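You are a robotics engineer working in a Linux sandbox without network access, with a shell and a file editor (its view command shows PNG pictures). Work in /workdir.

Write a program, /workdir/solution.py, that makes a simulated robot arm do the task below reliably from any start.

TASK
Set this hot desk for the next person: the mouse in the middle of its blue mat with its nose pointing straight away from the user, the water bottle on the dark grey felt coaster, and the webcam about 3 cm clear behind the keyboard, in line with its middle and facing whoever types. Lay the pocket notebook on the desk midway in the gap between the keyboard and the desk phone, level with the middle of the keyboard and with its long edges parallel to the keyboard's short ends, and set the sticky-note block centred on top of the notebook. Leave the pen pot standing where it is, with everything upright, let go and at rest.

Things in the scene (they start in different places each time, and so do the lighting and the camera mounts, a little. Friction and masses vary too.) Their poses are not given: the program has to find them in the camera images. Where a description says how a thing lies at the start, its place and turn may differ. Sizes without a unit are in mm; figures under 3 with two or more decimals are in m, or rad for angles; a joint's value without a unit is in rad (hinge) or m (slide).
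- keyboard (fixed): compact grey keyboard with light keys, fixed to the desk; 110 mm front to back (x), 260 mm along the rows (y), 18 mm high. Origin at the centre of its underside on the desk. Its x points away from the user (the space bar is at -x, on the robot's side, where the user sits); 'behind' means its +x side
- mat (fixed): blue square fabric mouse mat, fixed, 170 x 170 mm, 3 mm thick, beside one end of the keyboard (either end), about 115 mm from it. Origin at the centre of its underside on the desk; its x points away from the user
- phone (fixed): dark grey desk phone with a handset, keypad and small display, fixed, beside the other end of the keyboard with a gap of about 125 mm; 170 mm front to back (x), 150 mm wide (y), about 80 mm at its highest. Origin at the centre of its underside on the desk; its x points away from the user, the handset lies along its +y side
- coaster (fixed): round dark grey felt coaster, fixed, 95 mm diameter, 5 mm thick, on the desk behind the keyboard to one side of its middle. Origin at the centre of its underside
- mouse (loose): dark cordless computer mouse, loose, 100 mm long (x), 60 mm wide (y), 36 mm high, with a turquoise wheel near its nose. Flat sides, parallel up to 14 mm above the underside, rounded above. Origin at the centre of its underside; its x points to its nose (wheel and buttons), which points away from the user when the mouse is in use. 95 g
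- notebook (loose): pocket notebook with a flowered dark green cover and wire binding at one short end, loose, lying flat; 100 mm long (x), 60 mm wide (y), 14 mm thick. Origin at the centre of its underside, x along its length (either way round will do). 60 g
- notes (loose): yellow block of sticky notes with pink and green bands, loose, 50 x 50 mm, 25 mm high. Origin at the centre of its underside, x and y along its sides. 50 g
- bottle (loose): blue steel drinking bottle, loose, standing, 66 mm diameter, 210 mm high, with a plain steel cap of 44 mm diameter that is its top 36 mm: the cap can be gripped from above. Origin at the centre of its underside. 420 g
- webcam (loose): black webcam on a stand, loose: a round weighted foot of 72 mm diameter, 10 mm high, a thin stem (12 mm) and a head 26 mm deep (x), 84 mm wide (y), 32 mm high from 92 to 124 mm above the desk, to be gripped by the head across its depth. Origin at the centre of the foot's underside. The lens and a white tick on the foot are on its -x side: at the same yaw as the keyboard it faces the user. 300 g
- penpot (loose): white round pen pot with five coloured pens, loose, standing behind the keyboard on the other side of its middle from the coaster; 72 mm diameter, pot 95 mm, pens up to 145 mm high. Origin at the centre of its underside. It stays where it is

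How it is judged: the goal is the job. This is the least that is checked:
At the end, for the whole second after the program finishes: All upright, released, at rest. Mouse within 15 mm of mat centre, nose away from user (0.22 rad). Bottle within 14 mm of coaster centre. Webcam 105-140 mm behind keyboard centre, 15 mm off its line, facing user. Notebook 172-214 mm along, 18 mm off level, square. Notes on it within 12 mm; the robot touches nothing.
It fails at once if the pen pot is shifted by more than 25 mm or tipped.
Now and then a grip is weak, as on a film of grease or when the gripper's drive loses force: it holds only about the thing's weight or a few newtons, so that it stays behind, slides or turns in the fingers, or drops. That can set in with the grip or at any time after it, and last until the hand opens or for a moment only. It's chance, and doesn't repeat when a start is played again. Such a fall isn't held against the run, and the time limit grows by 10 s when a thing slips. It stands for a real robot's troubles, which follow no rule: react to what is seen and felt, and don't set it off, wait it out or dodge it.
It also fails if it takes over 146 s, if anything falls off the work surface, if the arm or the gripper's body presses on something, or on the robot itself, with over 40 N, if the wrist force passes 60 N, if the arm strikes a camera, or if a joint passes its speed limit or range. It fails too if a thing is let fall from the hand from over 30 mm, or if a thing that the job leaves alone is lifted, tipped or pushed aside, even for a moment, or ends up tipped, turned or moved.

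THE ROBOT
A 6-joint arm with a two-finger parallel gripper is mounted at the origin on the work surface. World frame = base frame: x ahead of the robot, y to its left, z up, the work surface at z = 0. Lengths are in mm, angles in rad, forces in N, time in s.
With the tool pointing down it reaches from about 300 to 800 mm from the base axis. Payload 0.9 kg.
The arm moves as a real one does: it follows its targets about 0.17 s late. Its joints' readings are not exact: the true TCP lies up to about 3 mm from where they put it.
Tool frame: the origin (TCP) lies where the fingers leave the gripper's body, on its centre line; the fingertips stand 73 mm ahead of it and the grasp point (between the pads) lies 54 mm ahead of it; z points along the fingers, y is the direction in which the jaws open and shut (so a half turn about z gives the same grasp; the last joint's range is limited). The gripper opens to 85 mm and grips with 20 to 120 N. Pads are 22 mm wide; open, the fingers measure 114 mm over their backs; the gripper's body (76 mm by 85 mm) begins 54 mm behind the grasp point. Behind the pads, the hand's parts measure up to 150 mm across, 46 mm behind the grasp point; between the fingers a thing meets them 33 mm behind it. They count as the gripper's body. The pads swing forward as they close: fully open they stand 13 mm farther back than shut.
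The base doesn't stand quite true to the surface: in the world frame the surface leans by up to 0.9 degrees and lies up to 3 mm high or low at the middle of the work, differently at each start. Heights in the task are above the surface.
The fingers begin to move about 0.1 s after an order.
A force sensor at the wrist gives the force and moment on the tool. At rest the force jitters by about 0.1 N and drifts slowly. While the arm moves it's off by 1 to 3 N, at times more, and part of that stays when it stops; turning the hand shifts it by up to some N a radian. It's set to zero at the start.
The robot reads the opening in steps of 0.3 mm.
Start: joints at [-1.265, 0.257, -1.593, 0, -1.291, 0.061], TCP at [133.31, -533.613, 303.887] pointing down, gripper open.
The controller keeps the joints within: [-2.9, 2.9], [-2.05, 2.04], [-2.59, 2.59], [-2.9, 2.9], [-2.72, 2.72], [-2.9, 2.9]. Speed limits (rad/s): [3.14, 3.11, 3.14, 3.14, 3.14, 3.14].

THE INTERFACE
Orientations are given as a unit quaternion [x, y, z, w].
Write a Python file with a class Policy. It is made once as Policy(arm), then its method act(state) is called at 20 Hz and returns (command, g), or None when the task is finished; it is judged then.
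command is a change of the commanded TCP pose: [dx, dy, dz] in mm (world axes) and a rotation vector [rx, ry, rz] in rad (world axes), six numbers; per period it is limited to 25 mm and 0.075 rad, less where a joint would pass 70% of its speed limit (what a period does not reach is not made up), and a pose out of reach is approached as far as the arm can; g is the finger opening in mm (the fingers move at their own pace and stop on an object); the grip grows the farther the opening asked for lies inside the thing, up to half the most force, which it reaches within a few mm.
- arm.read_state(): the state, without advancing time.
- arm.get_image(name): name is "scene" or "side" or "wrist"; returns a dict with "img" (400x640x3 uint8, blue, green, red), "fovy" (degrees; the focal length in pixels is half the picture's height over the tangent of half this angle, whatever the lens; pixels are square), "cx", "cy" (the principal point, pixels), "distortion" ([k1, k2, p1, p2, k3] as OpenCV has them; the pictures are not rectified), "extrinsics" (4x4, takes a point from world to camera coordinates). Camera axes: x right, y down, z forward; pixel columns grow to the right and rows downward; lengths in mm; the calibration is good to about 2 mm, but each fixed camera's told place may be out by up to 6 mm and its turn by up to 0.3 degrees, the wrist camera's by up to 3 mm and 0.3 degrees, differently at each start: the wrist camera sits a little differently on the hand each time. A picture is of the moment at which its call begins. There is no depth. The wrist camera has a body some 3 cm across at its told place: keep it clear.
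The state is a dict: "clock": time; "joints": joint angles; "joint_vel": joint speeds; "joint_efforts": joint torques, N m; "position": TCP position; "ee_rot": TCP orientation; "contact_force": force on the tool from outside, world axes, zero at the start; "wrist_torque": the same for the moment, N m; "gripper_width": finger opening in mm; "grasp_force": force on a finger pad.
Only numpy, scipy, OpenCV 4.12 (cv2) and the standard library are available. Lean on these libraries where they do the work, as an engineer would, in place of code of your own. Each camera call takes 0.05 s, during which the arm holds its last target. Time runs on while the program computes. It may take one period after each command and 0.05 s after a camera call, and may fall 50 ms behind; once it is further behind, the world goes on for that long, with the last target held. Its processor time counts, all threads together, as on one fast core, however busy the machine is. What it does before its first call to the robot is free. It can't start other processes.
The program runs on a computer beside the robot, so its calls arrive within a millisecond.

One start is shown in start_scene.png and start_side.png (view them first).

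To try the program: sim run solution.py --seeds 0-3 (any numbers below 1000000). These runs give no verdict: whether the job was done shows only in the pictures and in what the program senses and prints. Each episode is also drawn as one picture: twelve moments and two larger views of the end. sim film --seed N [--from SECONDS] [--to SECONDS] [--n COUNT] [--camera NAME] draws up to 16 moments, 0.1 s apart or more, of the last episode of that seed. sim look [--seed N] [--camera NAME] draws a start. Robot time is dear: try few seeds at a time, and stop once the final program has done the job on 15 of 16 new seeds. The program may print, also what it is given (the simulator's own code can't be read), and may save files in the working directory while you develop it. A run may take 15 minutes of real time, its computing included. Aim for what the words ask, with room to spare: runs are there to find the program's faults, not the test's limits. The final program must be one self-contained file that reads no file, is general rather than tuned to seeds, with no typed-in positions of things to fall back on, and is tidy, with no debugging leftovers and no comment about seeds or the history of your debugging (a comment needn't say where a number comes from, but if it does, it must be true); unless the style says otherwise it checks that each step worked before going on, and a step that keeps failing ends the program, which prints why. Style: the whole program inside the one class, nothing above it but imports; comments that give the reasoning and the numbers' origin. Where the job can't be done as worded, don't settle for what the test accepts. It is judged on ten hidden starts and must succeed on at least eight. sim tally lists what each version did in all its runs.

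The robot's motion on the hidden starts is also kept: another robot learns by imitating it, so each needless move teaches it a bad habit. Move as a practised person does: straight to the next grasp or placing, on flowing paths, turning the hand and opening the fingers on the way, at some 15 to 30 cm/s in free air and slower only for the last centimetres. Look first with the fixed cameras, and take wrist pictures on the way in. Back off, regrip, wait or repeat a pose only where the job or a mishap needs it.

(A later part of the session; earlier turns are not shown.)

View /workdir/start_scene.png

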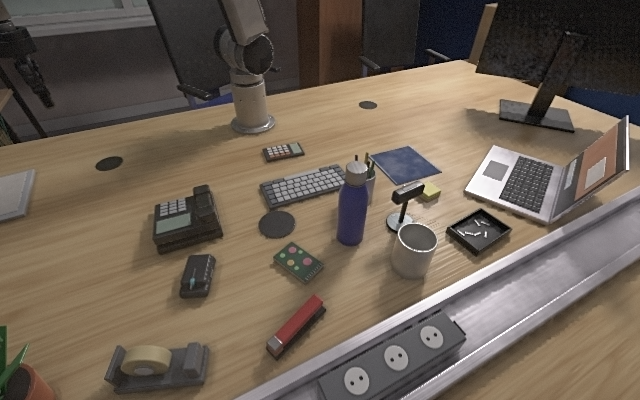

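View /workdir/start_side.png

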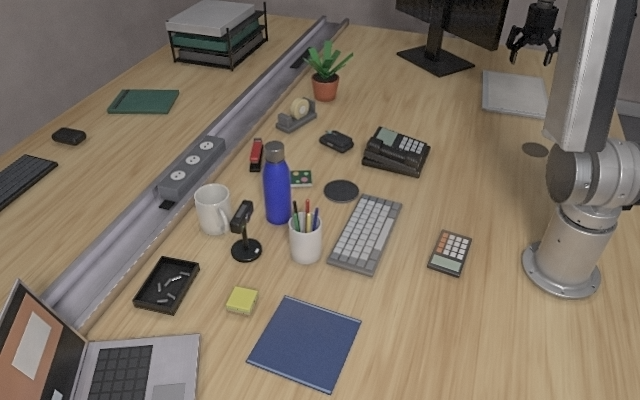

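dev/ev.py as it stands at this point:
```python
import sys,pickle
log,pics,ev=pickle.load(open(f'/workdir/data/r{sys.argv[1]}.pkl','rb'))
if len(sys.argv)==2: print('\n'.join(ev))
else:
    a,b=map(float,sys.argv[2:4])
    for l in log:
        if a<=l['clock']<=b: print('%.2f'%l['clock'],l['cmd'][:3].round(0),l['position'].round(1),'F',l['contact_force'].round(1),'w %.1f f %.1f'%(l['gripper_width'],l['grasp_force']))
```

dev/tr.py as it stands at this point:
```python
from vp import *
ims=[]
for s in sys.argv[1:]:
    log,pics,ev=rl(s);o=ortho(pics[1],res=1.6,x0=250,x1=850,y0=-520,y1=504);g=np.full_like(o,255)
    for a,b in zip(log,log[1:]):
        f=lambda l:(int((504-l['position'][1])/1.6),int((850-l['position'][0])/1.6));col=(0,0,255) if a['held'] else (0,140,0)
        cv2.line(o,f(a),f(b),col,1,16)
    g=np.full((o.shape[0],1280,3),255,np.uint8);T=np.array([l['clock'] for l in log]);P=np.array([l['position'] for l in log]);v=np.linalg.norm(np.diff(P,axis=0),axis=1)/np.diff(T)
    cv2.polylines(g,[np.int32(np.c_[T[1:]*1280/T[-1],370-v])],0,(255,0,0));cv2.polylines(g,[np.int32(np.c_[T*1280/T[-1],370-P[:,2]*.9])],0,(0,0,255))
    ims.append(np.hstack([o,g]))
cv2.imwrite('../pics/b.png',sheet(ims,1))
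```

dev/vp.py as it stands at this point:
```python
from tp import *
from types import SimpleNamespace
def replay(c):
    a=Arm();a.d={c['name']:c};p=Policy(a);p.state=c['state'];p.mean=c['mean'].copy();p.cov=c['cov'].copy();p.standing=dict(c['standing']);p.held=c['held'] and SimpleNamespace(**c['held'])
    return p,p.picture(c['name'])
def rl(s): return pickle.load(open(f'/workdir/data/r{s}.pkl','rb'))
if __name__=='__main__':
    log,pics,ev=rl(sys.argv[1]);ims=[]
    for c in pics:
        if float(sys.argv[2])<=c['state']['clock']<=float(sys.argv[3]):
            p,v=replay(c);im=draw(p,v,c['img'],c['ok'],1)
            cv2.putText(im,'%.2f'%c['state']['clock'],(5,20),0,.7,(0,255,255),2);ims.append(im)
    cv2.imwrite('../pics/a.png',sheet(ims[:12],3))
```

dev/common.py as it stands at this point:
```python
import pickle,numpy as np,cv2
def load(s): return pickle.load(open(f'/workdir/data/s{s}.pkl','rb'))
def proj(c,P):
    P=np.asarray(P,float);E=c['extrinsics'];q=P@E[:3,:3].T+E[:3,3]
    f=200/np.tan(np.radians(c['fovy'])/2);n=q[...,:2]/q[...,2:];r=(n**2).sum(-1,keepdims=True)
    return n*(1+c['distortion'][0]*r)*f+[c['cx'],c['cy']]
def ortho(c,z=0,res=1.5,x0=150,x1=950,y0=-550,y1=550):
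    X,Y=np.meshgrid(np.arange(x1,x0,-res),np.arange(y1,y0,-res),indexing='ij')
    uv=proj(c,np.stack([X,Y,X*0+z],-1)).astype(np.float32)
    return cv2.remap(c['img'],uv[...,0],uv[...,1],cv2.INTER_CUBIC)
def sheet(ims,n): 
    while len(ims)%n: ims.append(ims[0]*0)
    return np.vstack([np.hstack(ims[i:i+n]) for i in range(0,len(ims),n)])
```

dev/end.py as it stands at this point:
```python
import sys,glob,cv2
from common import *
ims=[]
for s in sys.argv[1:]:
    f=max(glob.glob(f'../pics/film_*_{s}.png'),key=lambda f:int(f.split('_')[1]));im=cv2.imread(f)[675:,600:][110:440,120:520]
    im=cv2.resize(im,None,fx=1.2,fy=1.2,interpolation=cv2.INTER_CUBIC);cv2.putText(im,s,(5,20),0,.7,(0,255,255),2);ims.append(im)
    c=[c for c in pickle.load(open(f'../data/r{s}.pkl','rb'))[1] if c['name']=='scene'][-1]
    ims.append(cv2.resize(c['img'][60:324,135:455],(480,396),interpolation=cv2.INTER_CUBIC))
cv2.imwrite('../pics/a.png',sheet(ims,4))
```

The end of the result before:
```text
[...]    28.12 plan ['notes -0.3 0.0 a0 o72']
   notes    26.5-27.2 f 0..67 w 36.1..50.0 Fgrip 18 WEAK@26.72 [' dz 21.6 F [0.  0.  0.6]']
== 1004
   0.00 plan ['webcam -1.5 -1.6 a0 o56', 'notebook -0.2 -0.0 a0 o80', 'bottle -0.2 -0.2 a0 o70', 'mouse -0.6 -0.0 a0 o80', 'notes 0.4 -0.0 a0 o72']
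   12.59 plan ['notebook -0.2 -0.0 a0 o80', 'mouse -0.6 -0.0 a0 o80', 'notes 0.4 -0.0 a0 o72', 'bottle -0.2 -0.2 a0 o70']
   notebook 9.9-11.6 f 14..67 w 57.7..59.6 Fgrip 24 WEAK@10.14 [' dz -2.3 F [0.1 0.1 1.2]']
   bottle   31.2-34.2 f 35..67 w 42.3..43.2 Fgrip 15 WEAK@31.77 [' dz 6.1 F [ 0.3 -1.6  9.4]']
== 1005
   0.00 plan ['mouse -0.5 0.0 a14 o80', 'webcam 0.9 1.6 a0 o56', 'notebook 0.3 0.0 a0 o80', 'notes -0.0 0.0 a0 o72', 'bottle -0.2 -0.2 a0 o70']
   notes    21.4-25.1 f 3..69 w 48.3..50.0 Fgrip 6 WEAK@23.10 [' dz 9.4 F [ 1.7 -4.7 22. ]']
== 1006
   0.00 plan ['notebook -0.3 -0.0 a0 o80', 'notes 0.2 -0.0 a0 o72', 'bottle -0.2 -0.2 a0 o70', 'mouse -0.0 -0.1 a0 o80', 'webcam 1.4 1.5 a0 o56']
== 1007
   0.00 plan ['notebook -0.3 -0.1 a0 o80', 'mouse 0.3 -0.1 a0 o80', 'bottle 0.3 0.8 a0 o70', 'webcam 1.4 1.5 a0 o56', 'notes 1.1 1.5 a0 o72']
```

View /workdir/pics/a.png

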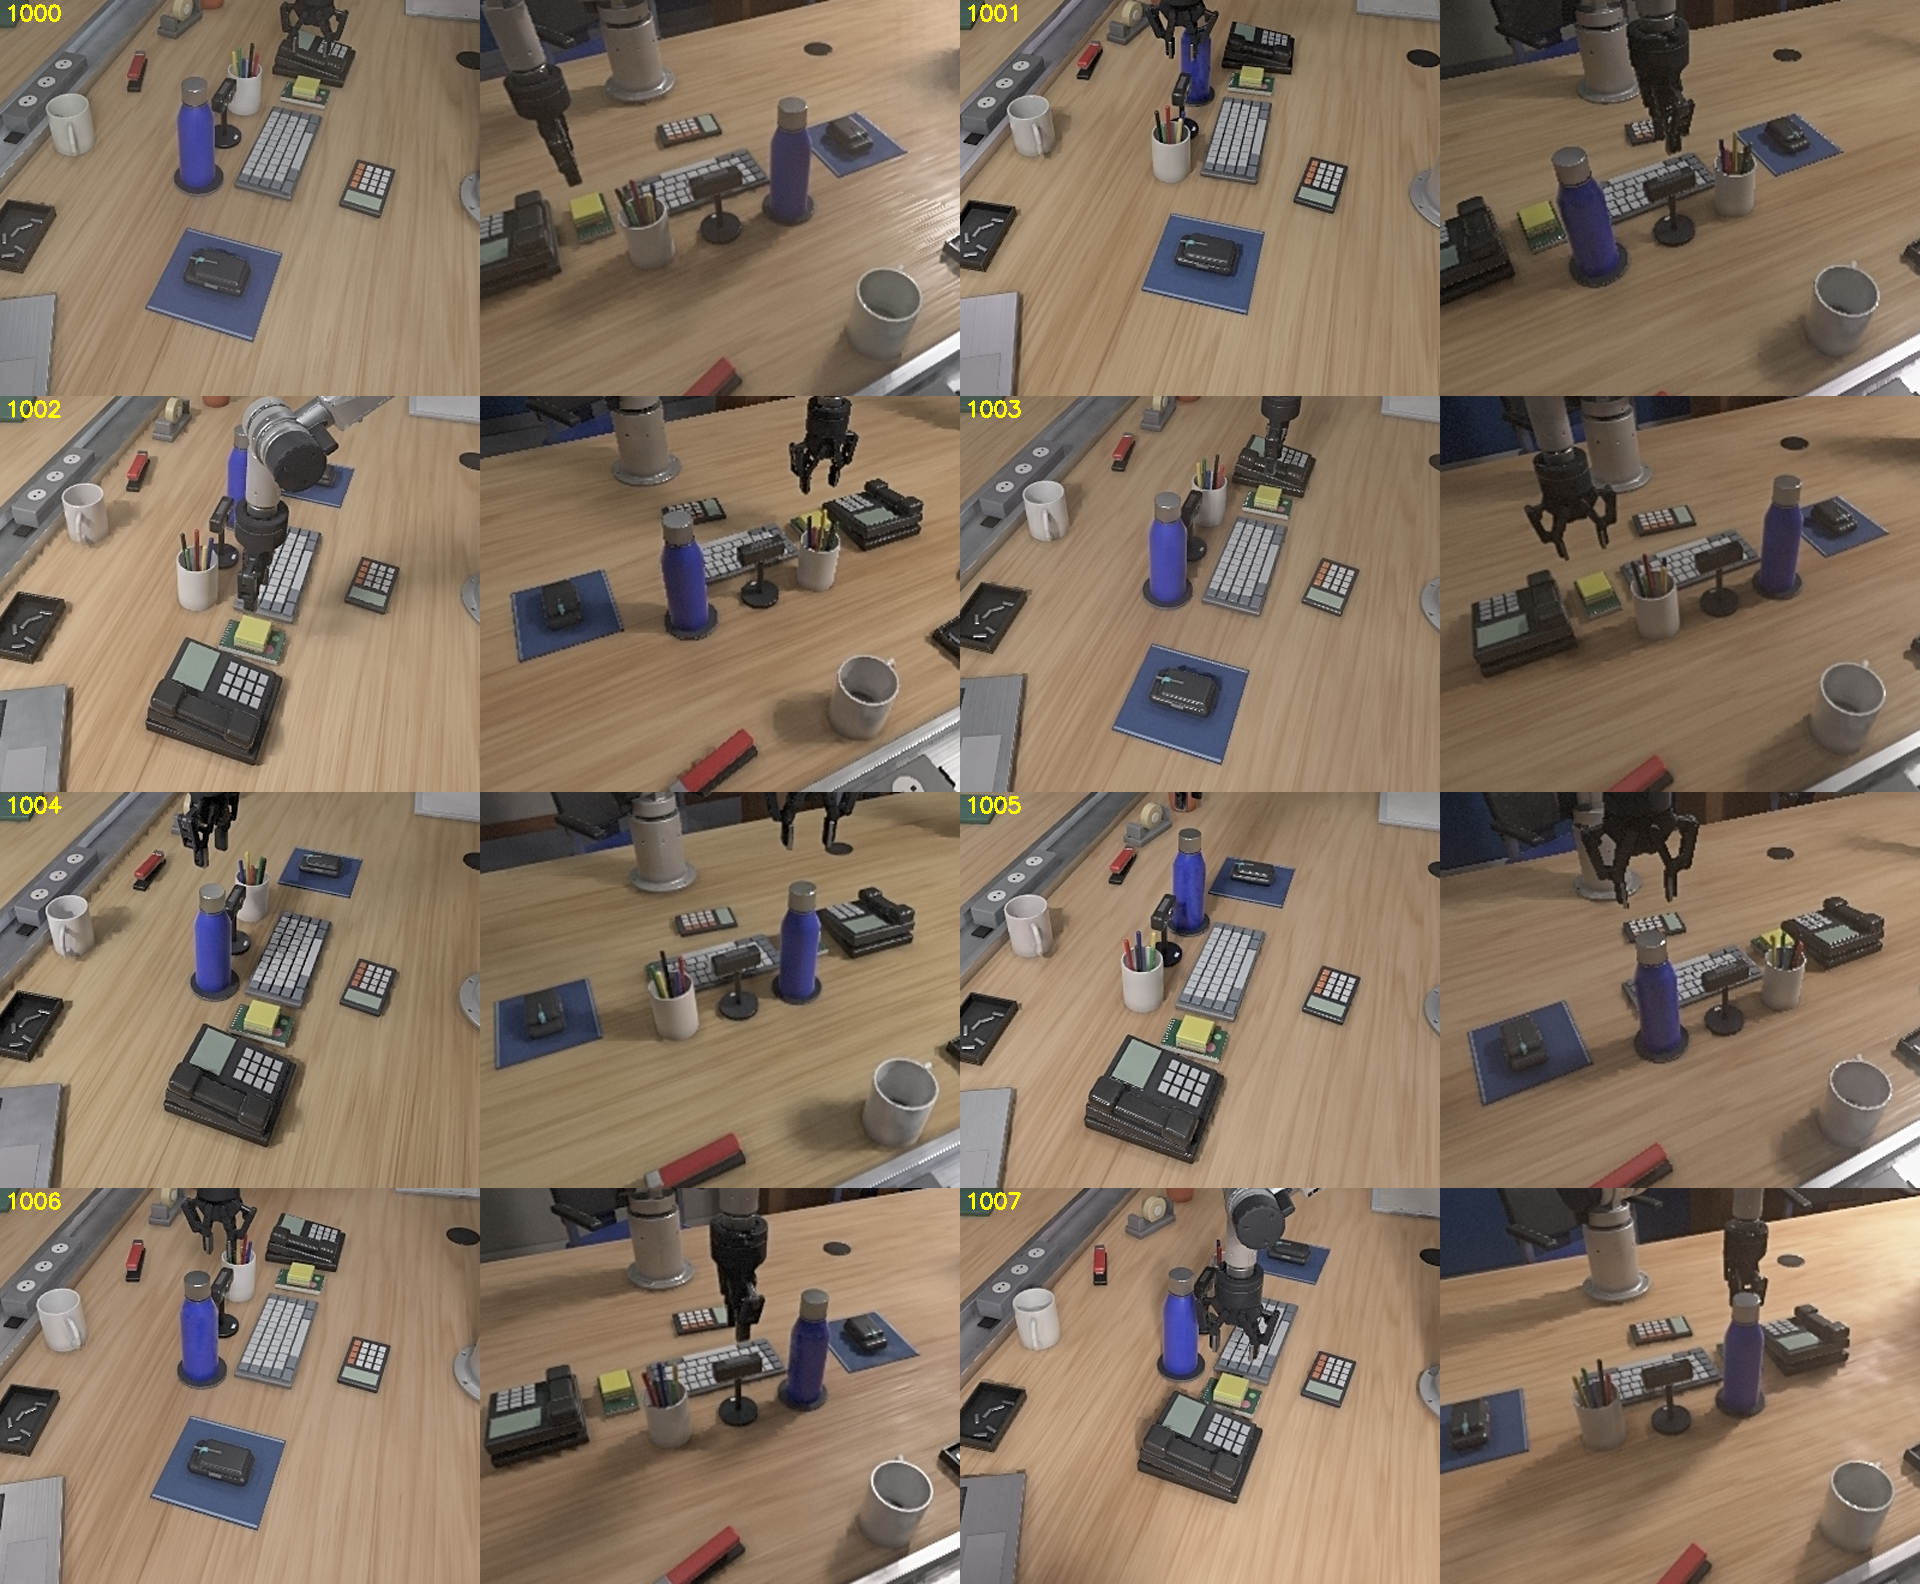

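```bash
cd /workdir/dev; python3 ev.py 1005 | grep -E "(meas|gripped|release) (mouse|mat)" | grep -v None; python3 tr.py 1002 1006; python3 - <<'E'
from vp import *
ims=[]
for s in range(1000,1008):
    log,pics,ev=rl(s);a=pics[0]['img'];b=[c for c in pics if c['name']=='scene'][-1]['img']
    g=lambda i:cv2.cvtColor(i,cv2.COLOR_BGR2GRAY)
    ims.append(cv2.merge([g(a),g(b),g(a)])[100:400,80:560])
    P=np.array([l['position'] for l in log]);F=np.array([l['contact_force'] for l in log]);v=np.linalg.norm(np.diff(P,axis=0),axis=1)/.05
    print(s,'max side force while moving %.1f'%np.linalg.norm(F[1:][v>50][:,:2],axis=1).max())
cv2.imwrite('../pics/a.png',np.vstack([sheet(ims,4),cv2.imread('../pics/b.png')]))
E
```

View /workdir/pics/a.png

```text
3.70   meas mat wrist True [ 1.87  0.32 -0.1  -0.  ]
3.70   meas mouse wrist True [ 0.79  0.87  0.54 -0.  ]
4.05   meas mat wrist True [-0.29 -0.07 -0.53 -0.  ]
4.05   meas mouse wrist True [ 0.04  0.17 -0.12 -0.  ]
5.10 gripped mouse True w 58.8 f 67 [ 13.2   0.  -73.3   0. ]
6.40   meas mat wrist True [ 0.54 -2.89 -0.14 -0.  ]
7.75 release mouse dz 0.1 F [-2.3  0.9 10.2]
8.50   meas mat wrist True [0.31 1.2  0.85 0.  ]
8.65   meas mat wrist True [0.21 0.46 0.15 0.  ]
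8.65   meas mouse wrist True [ 1.88 -1.64 -0.29 -0.  ]
8.95   meas mat wrist True [0.16 0.61 0.   0.  ]
20.05   meas mat wrist True [ 0.16 -0.02  0.26 -0.  ]
20.40   meas mat wrist True [0.05 0.01 0.03 0.  ]
26.00   meas mouse scene True [-0.72 -0.68  0.1  -0.  ]
30.11   meas mat wrist True [-0.11 -0.01  0.06  0.  ]
32.61   meas mouse wrist True [ 0.21 -0.9  -0.02 -0.01]
32.61   meas mouse side True [ 0.1  -0.77  0.17  0.  ]
32.61   meas mouse scene True [-0.2   0.12  0.04  0.  ]
1000 max side force while moving 2.7
1001 max side force while moving 3.1
1002 max side force while moving 2.5
1003 max side force while moving 2.6
1004 max side force while moving 2.8
1005 max side force while moving 2.6
1006 max side force while moving 3.8
1007 max side force while moving 3.3
```

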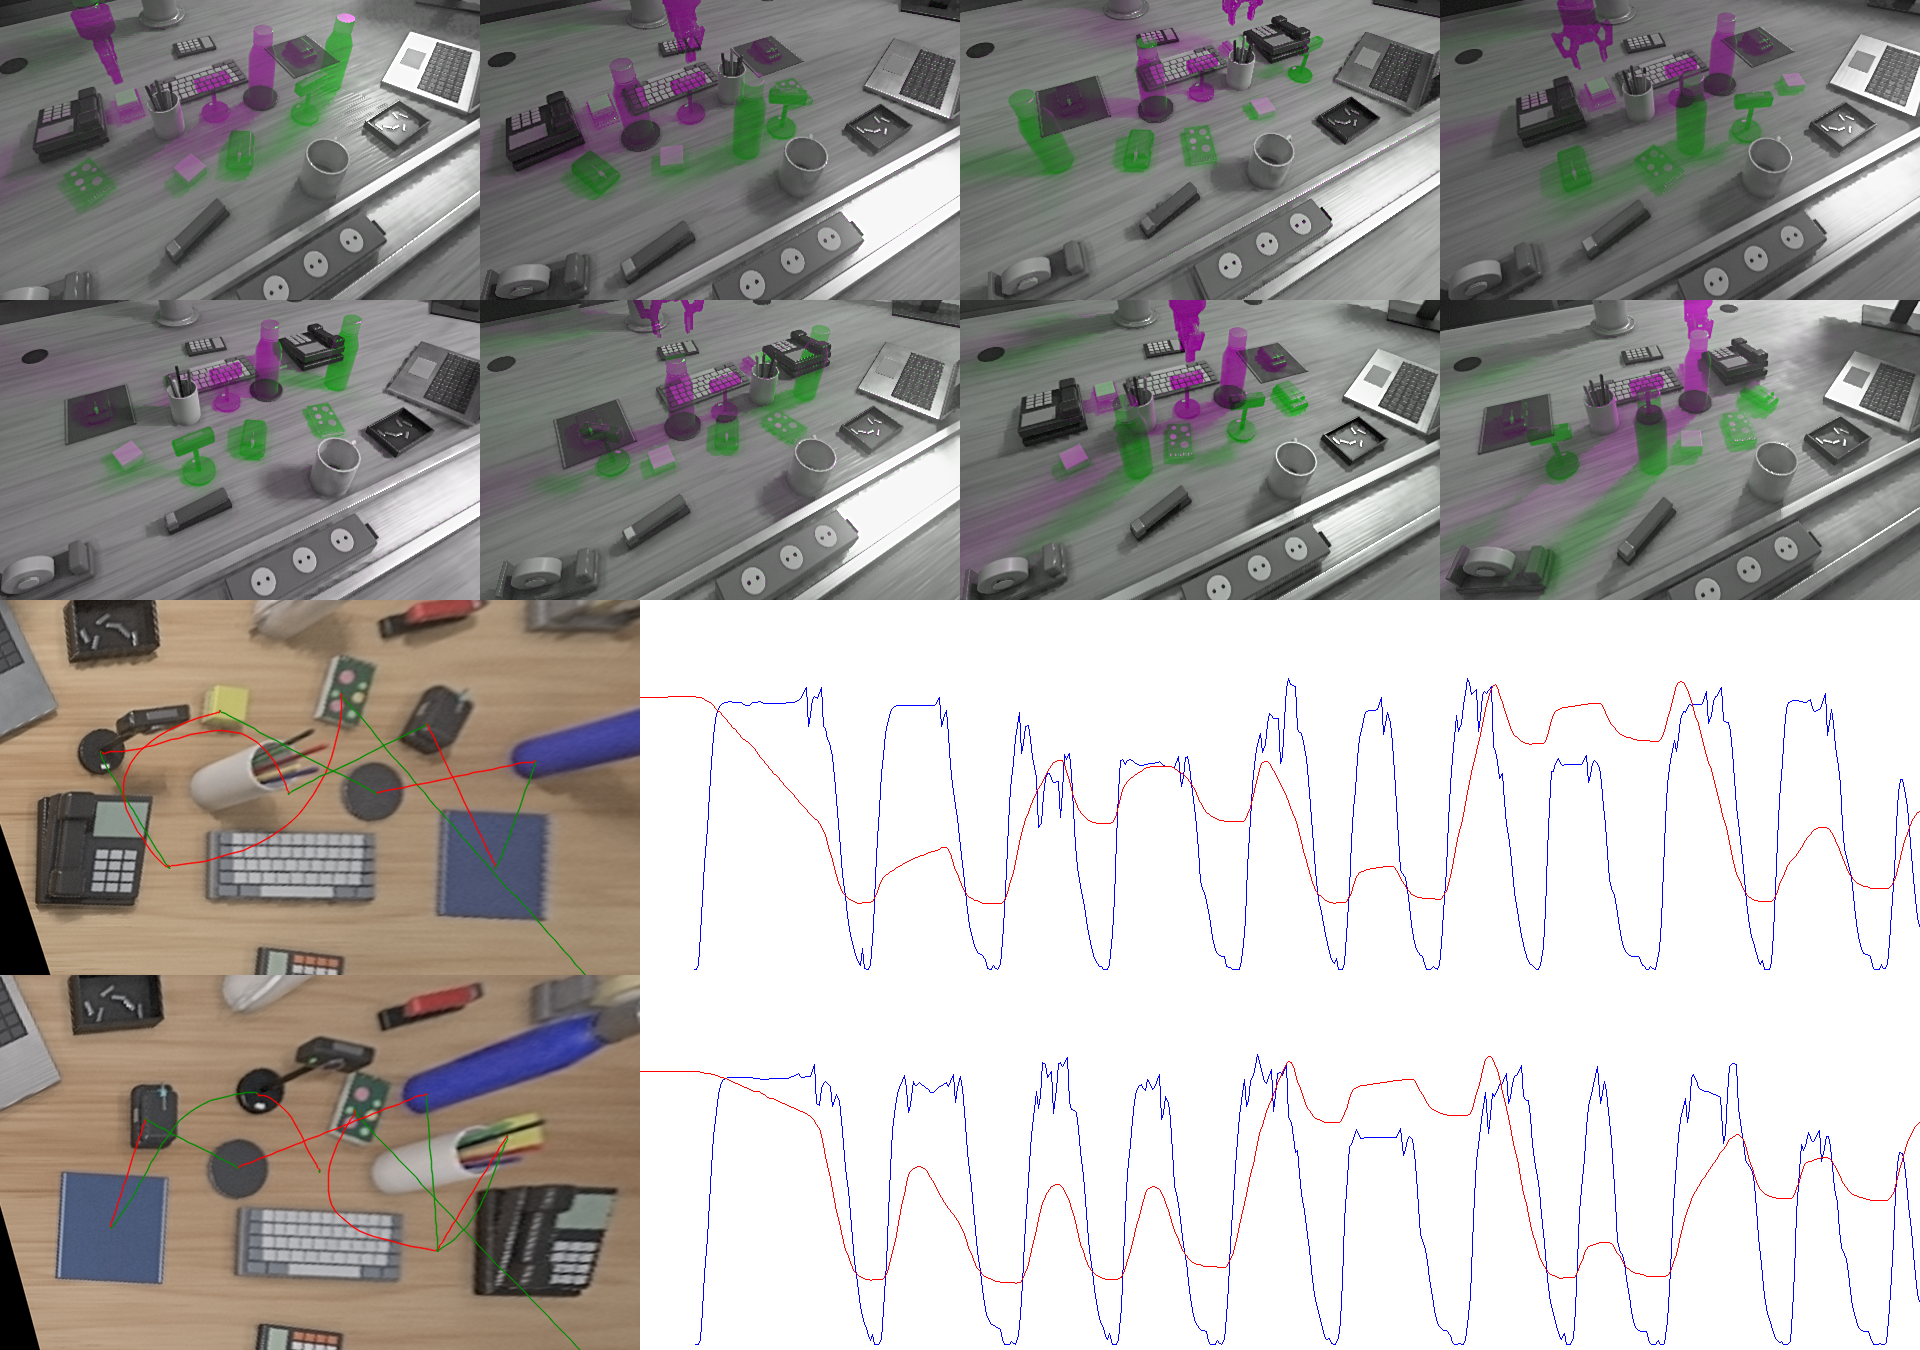

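```bash
cd /workdir/dev; python3 - <<'E'
from vp import *
ims=[]
for s in (1005,1002):
    log,pics,ev=rl(s);S=[c for c in pics if c['name']=='scene'];D=[c for c in pics if c['name']=='side']
    for C,w in((S,np.s_[210:310,370:470]),(D,np.s_[160:260,160:260])):
        a,b=C[0]['img'][w],C[-1]['img'][w]
        print(s,cv2.phaseCorrelate(*[np.float32(i[...,1]) for i in(a,b)]))
        ims+=[cv2.resize(i,(320,320),interpolation=2) for i in(a,b,np.uint8(np.clip(128+3*(b.astype(int)-a),0,255)))]
cv2.imwrite('../pics/a.png',sheet(ims,6))
E
```

View /workdir/pics/a.png

```text
1005 ((-0.01604390504864739, 0.010192677872673528), 0.8505752743721008)
1005 ((0.02254262403688756, 0.1463017450674471), 0.7785998550415039)
1002 ((-0.02878346788615005, -0.04690833799249816), 0.9179986274719238)
1002 ((-0.0033492371686349998, -0.042085895028144193), 0.8911747829437255)
```

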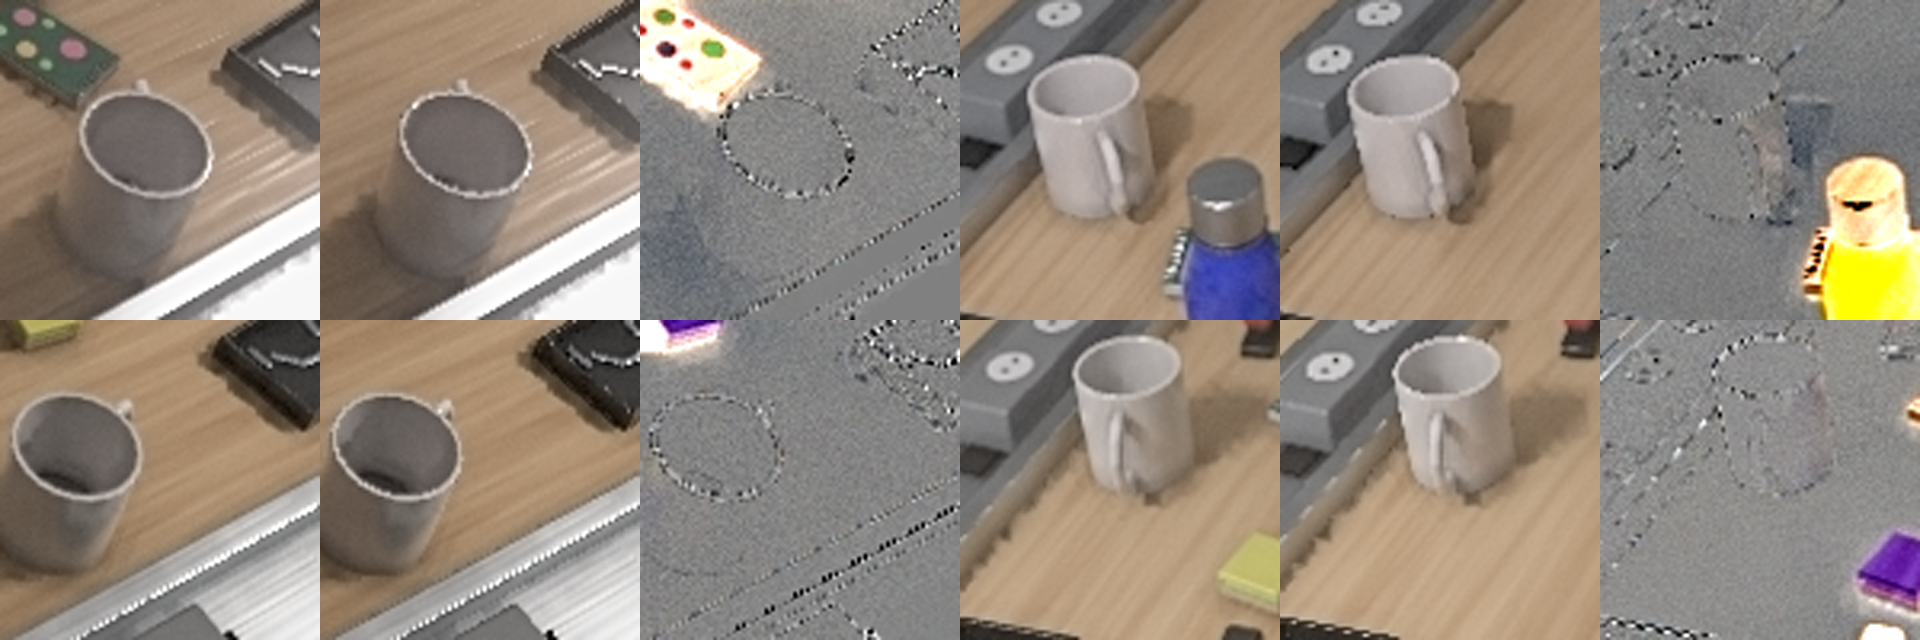

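```bash
cd /workdir; sim run solution.py --seeds 2000-2007 | sed 's/(forces smoothed.*limit)//' | grep -v -e drawn -e printed:; cd dev; python3 - <<'E'
import glob
from common import *
ims=[]
for s in range(2000,2008):
    f=cv2.imread(glob.glob(f'../pics/film_*_{s}.png')[0])[675:]
    a=cv2.resize(f[:,600:][110:440,120:520],(480,396),interpolation=2);cv2.putText(a,str(s),(5,20),0,.7,(0,255,255),2)
    ims+=[a,cv2.resize(f[:,:600],(480,396))]
cv2.imwrite('../pics/a.png',sheet(ims,4))
E
sim tally | tail -8
```

View /workdir/pics/a.png

```text
seed 2000: ran (35.41 s, 1.31 s of it while the program computed)
  peaks : {'wrist_N': 22.57, 'joint_speed': 0.47}
    20.8 s: the grip on the notes has weakened
    21.0 s: the notes slipped out of the fingers
    34.0 s: the desk is set
seed 2001: ran (33.15 s, 1.25 s of it while the program computed)
  peaks : {'wrist_N': 20.08, 'joint_speed': 0.38}
    31.7 s: the desk is set
seed 2002: ran (37.44 s, 1.44 s of it while the program computed)
  peaks : {'wrist_N': 19.54, 'joint_speed': 0.3}
    21.5 s: the grip on the notes has weakened
    21.7 s: the notes slipped out of the fingers
    32.0 s: the grip on the webcam has weakened
    35.8 s: the desk is set
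seed 2003: ran (30.36 s, 1.16 s of it while the program computed)
  peaks : {'wrist_N': 21.93, 'joint_speed': 0.51}
    28.9 s: the desk is set
seed 2004: ran (38.85 s, 1.6 s of it while the program computed)
  peaks : {'wrist_N': 21.57, 'joint_speed': 0.54}
    9.9 s: the grip on the notes has weakened
    25.2 s: the grip on the bottle has weakened
    37.4 s: the desk is set
seed 2005: ran (31.46 s, 1.16 s of it while the program computed)
  peaks : {'wrist_N': 25.23, 'joint_speed': 0.37}
    30.0 s: the desk is set
seed 2006: ran (29.48 s, 1.08 s of it while the program computed)
  peaks : {'wrist_N': 20.28, 'joint_speed': 0.41}
    28.0 s: the desk is set
seed 2007: ran (31.42 s, 1.22 s of it while the program computed)
  peaks : {'wrist_N': 24.86, 'joint_speed': 0.31}
    30.0 s: the desk is set
8 run
version 5, dev/logged.py: 6 runs, on seeds 7-12; peak wrist force 26 N, highest fall 0 mm, largest shift of a thing to be left alone 0 mm
version 6, dev/logged.py: 6 runs, on seeds 13,36,49,66,71,74; peak wrist force 27 N, highest fall 1 mm, largest shift of a thing to be left alone 0 mm
version 7, dev/logged.py: 3 runs, on seeds 25,34,48; peak wrist force 59 N, highest fall 23 mm, largest shift of a thing to be left alone 13 mm
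version 8, dev/logged.py: 3 runs, on seeds 25,34,48; peak wrist force 56 N, highest fall 24 mm, largest shift of a thing to be left alone 19 mm
version 9, dev/logged.py: 2 runs, on seeds 25,48; peak wrist force 61 N, highest fall 25 mm, largest shift of a thing to be left alone 2 mm
version 10, dev/logged.py: 8 runs, on seeds 1000-1007; peak wrist force 27 N, highest fall 0 mm, largest shift of a thing to be left alone 0 mm
version 11, solution.py: 8 runs, on seeds 2000-2007; peak wrist force 25 N, highest fall 0 mm, largest shift of a thing to be left alone 0 mm
The program as it stands hasn't run.
```

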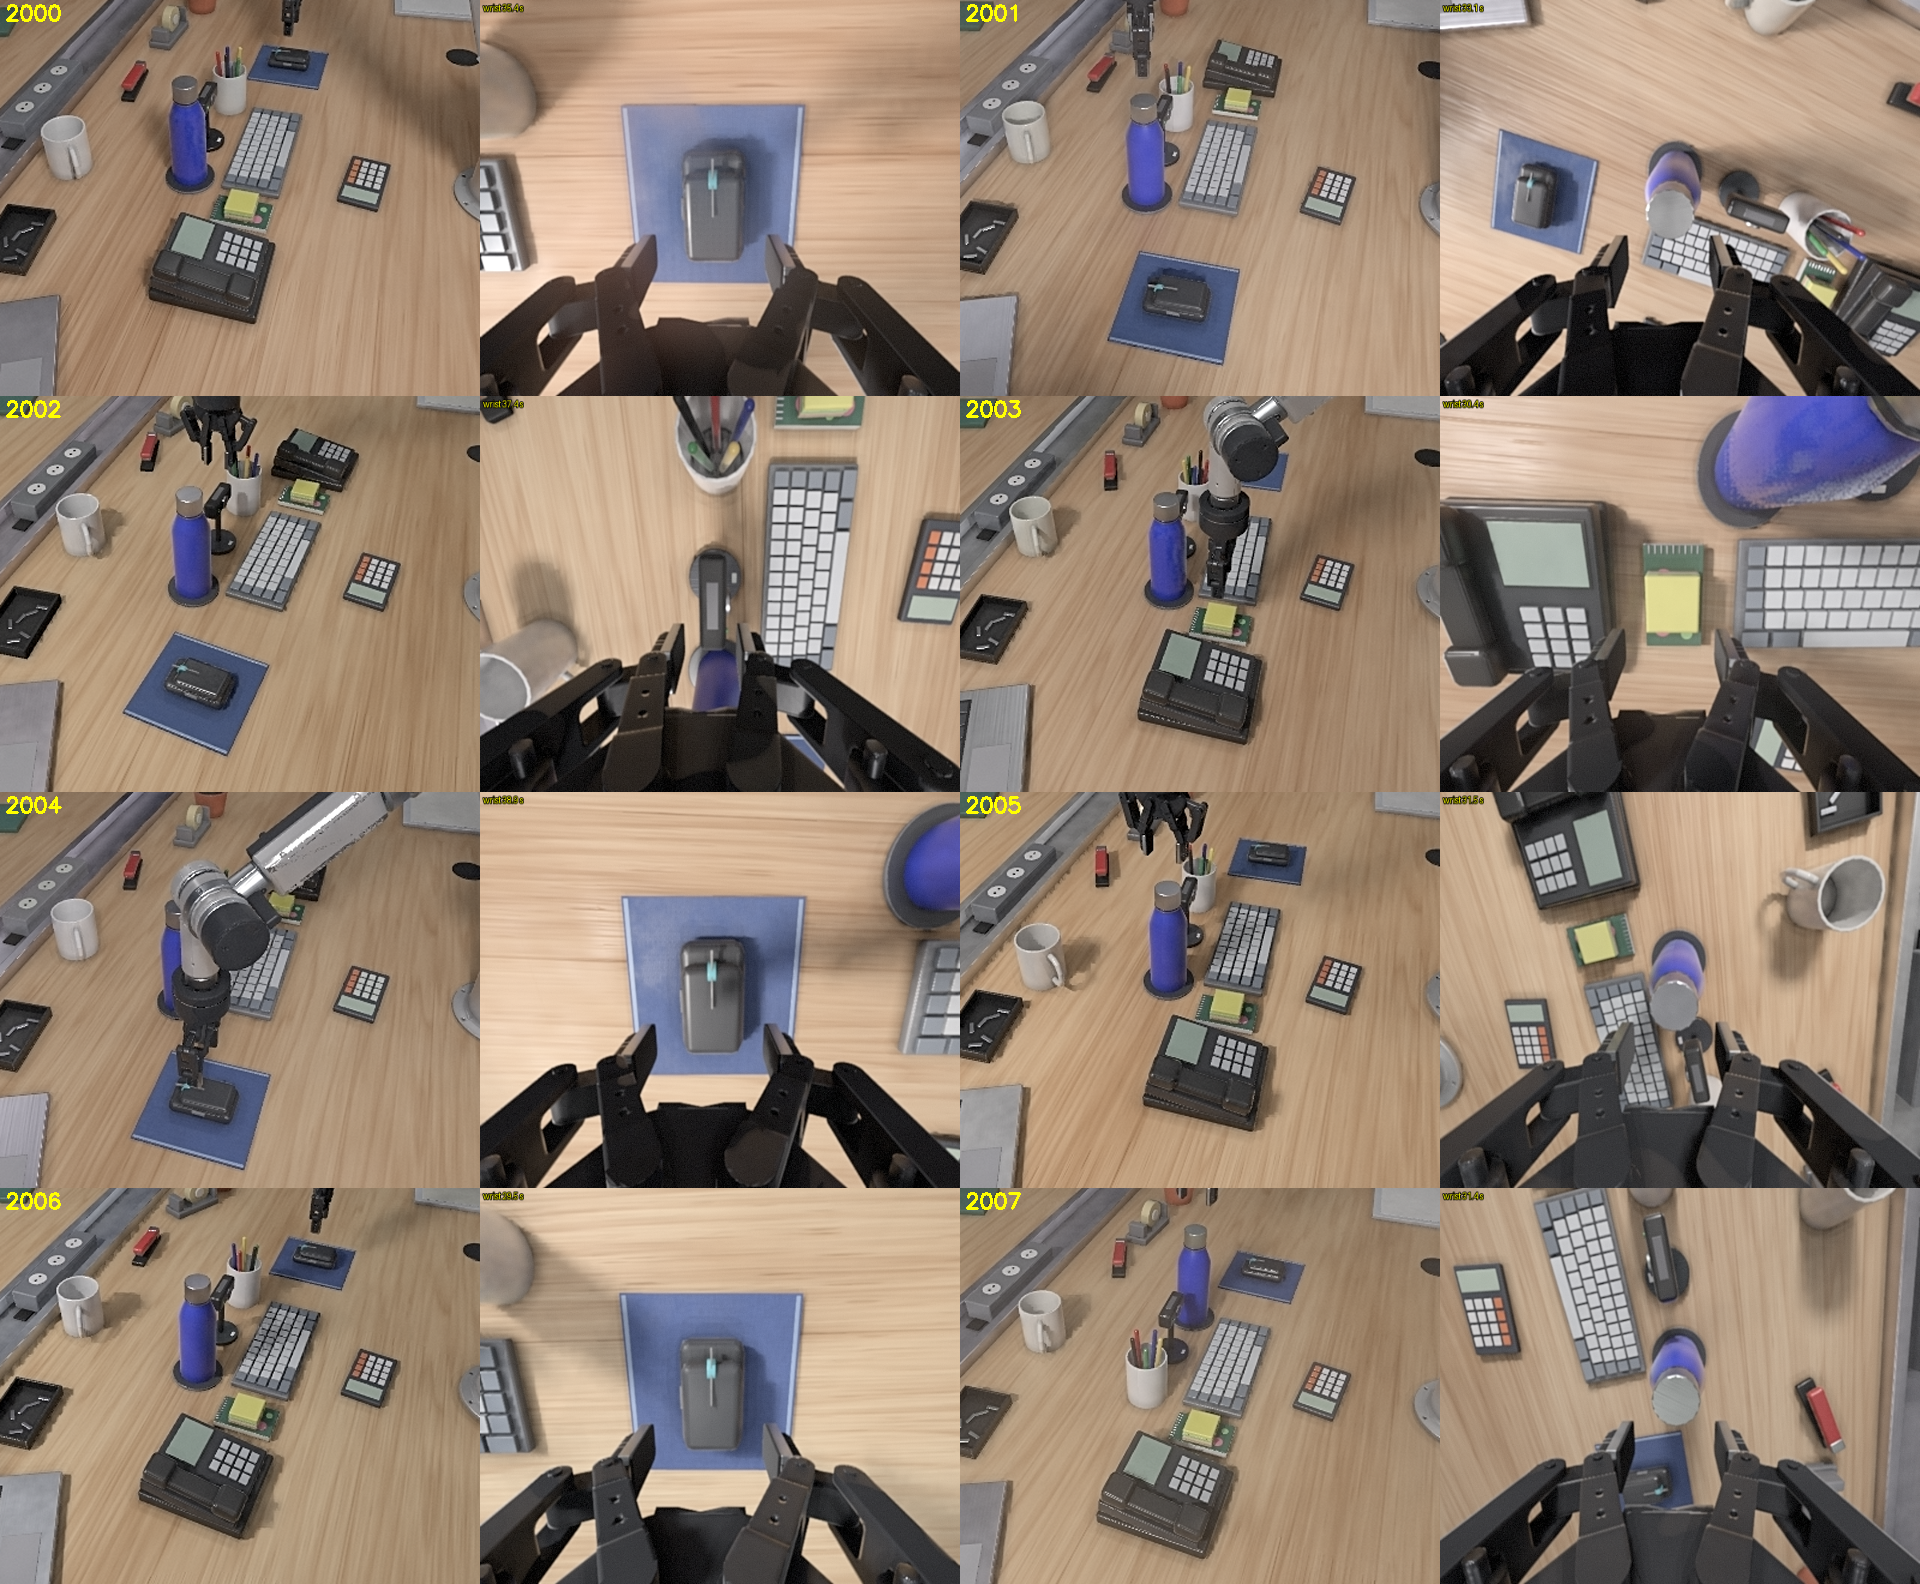

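```bash
cd /workdir; sim tally | tail -3; head -c $(stat -c%s solution.py) dev/logged.py | cmp - solution.py && echo same code in both batches; grep -n -i -E "seed|pickle|open\(|debug" solution.py; wc -l solution.py
```

```text
version 9, dev/logged.py: 2 runs, on seeds 25,48; peak wrist force 61 N, highest fall 25 mm, largest shift of a thing to be left alone 2 mm
version 10, dev/logged.py: 8 runs, on seeds 1000-1007; peak wrist force 27 N, highest fall 0 mm, largest shift of a thing to be left alone 0 mm
version 11, solution.py as it stands: 8 runs, on seeds 2000-2007; peak wrist force 25 N, highest fall 0 mm, largest shift of a thing to be left alone 0 mm
same code in both batches
1236 solution.py
```

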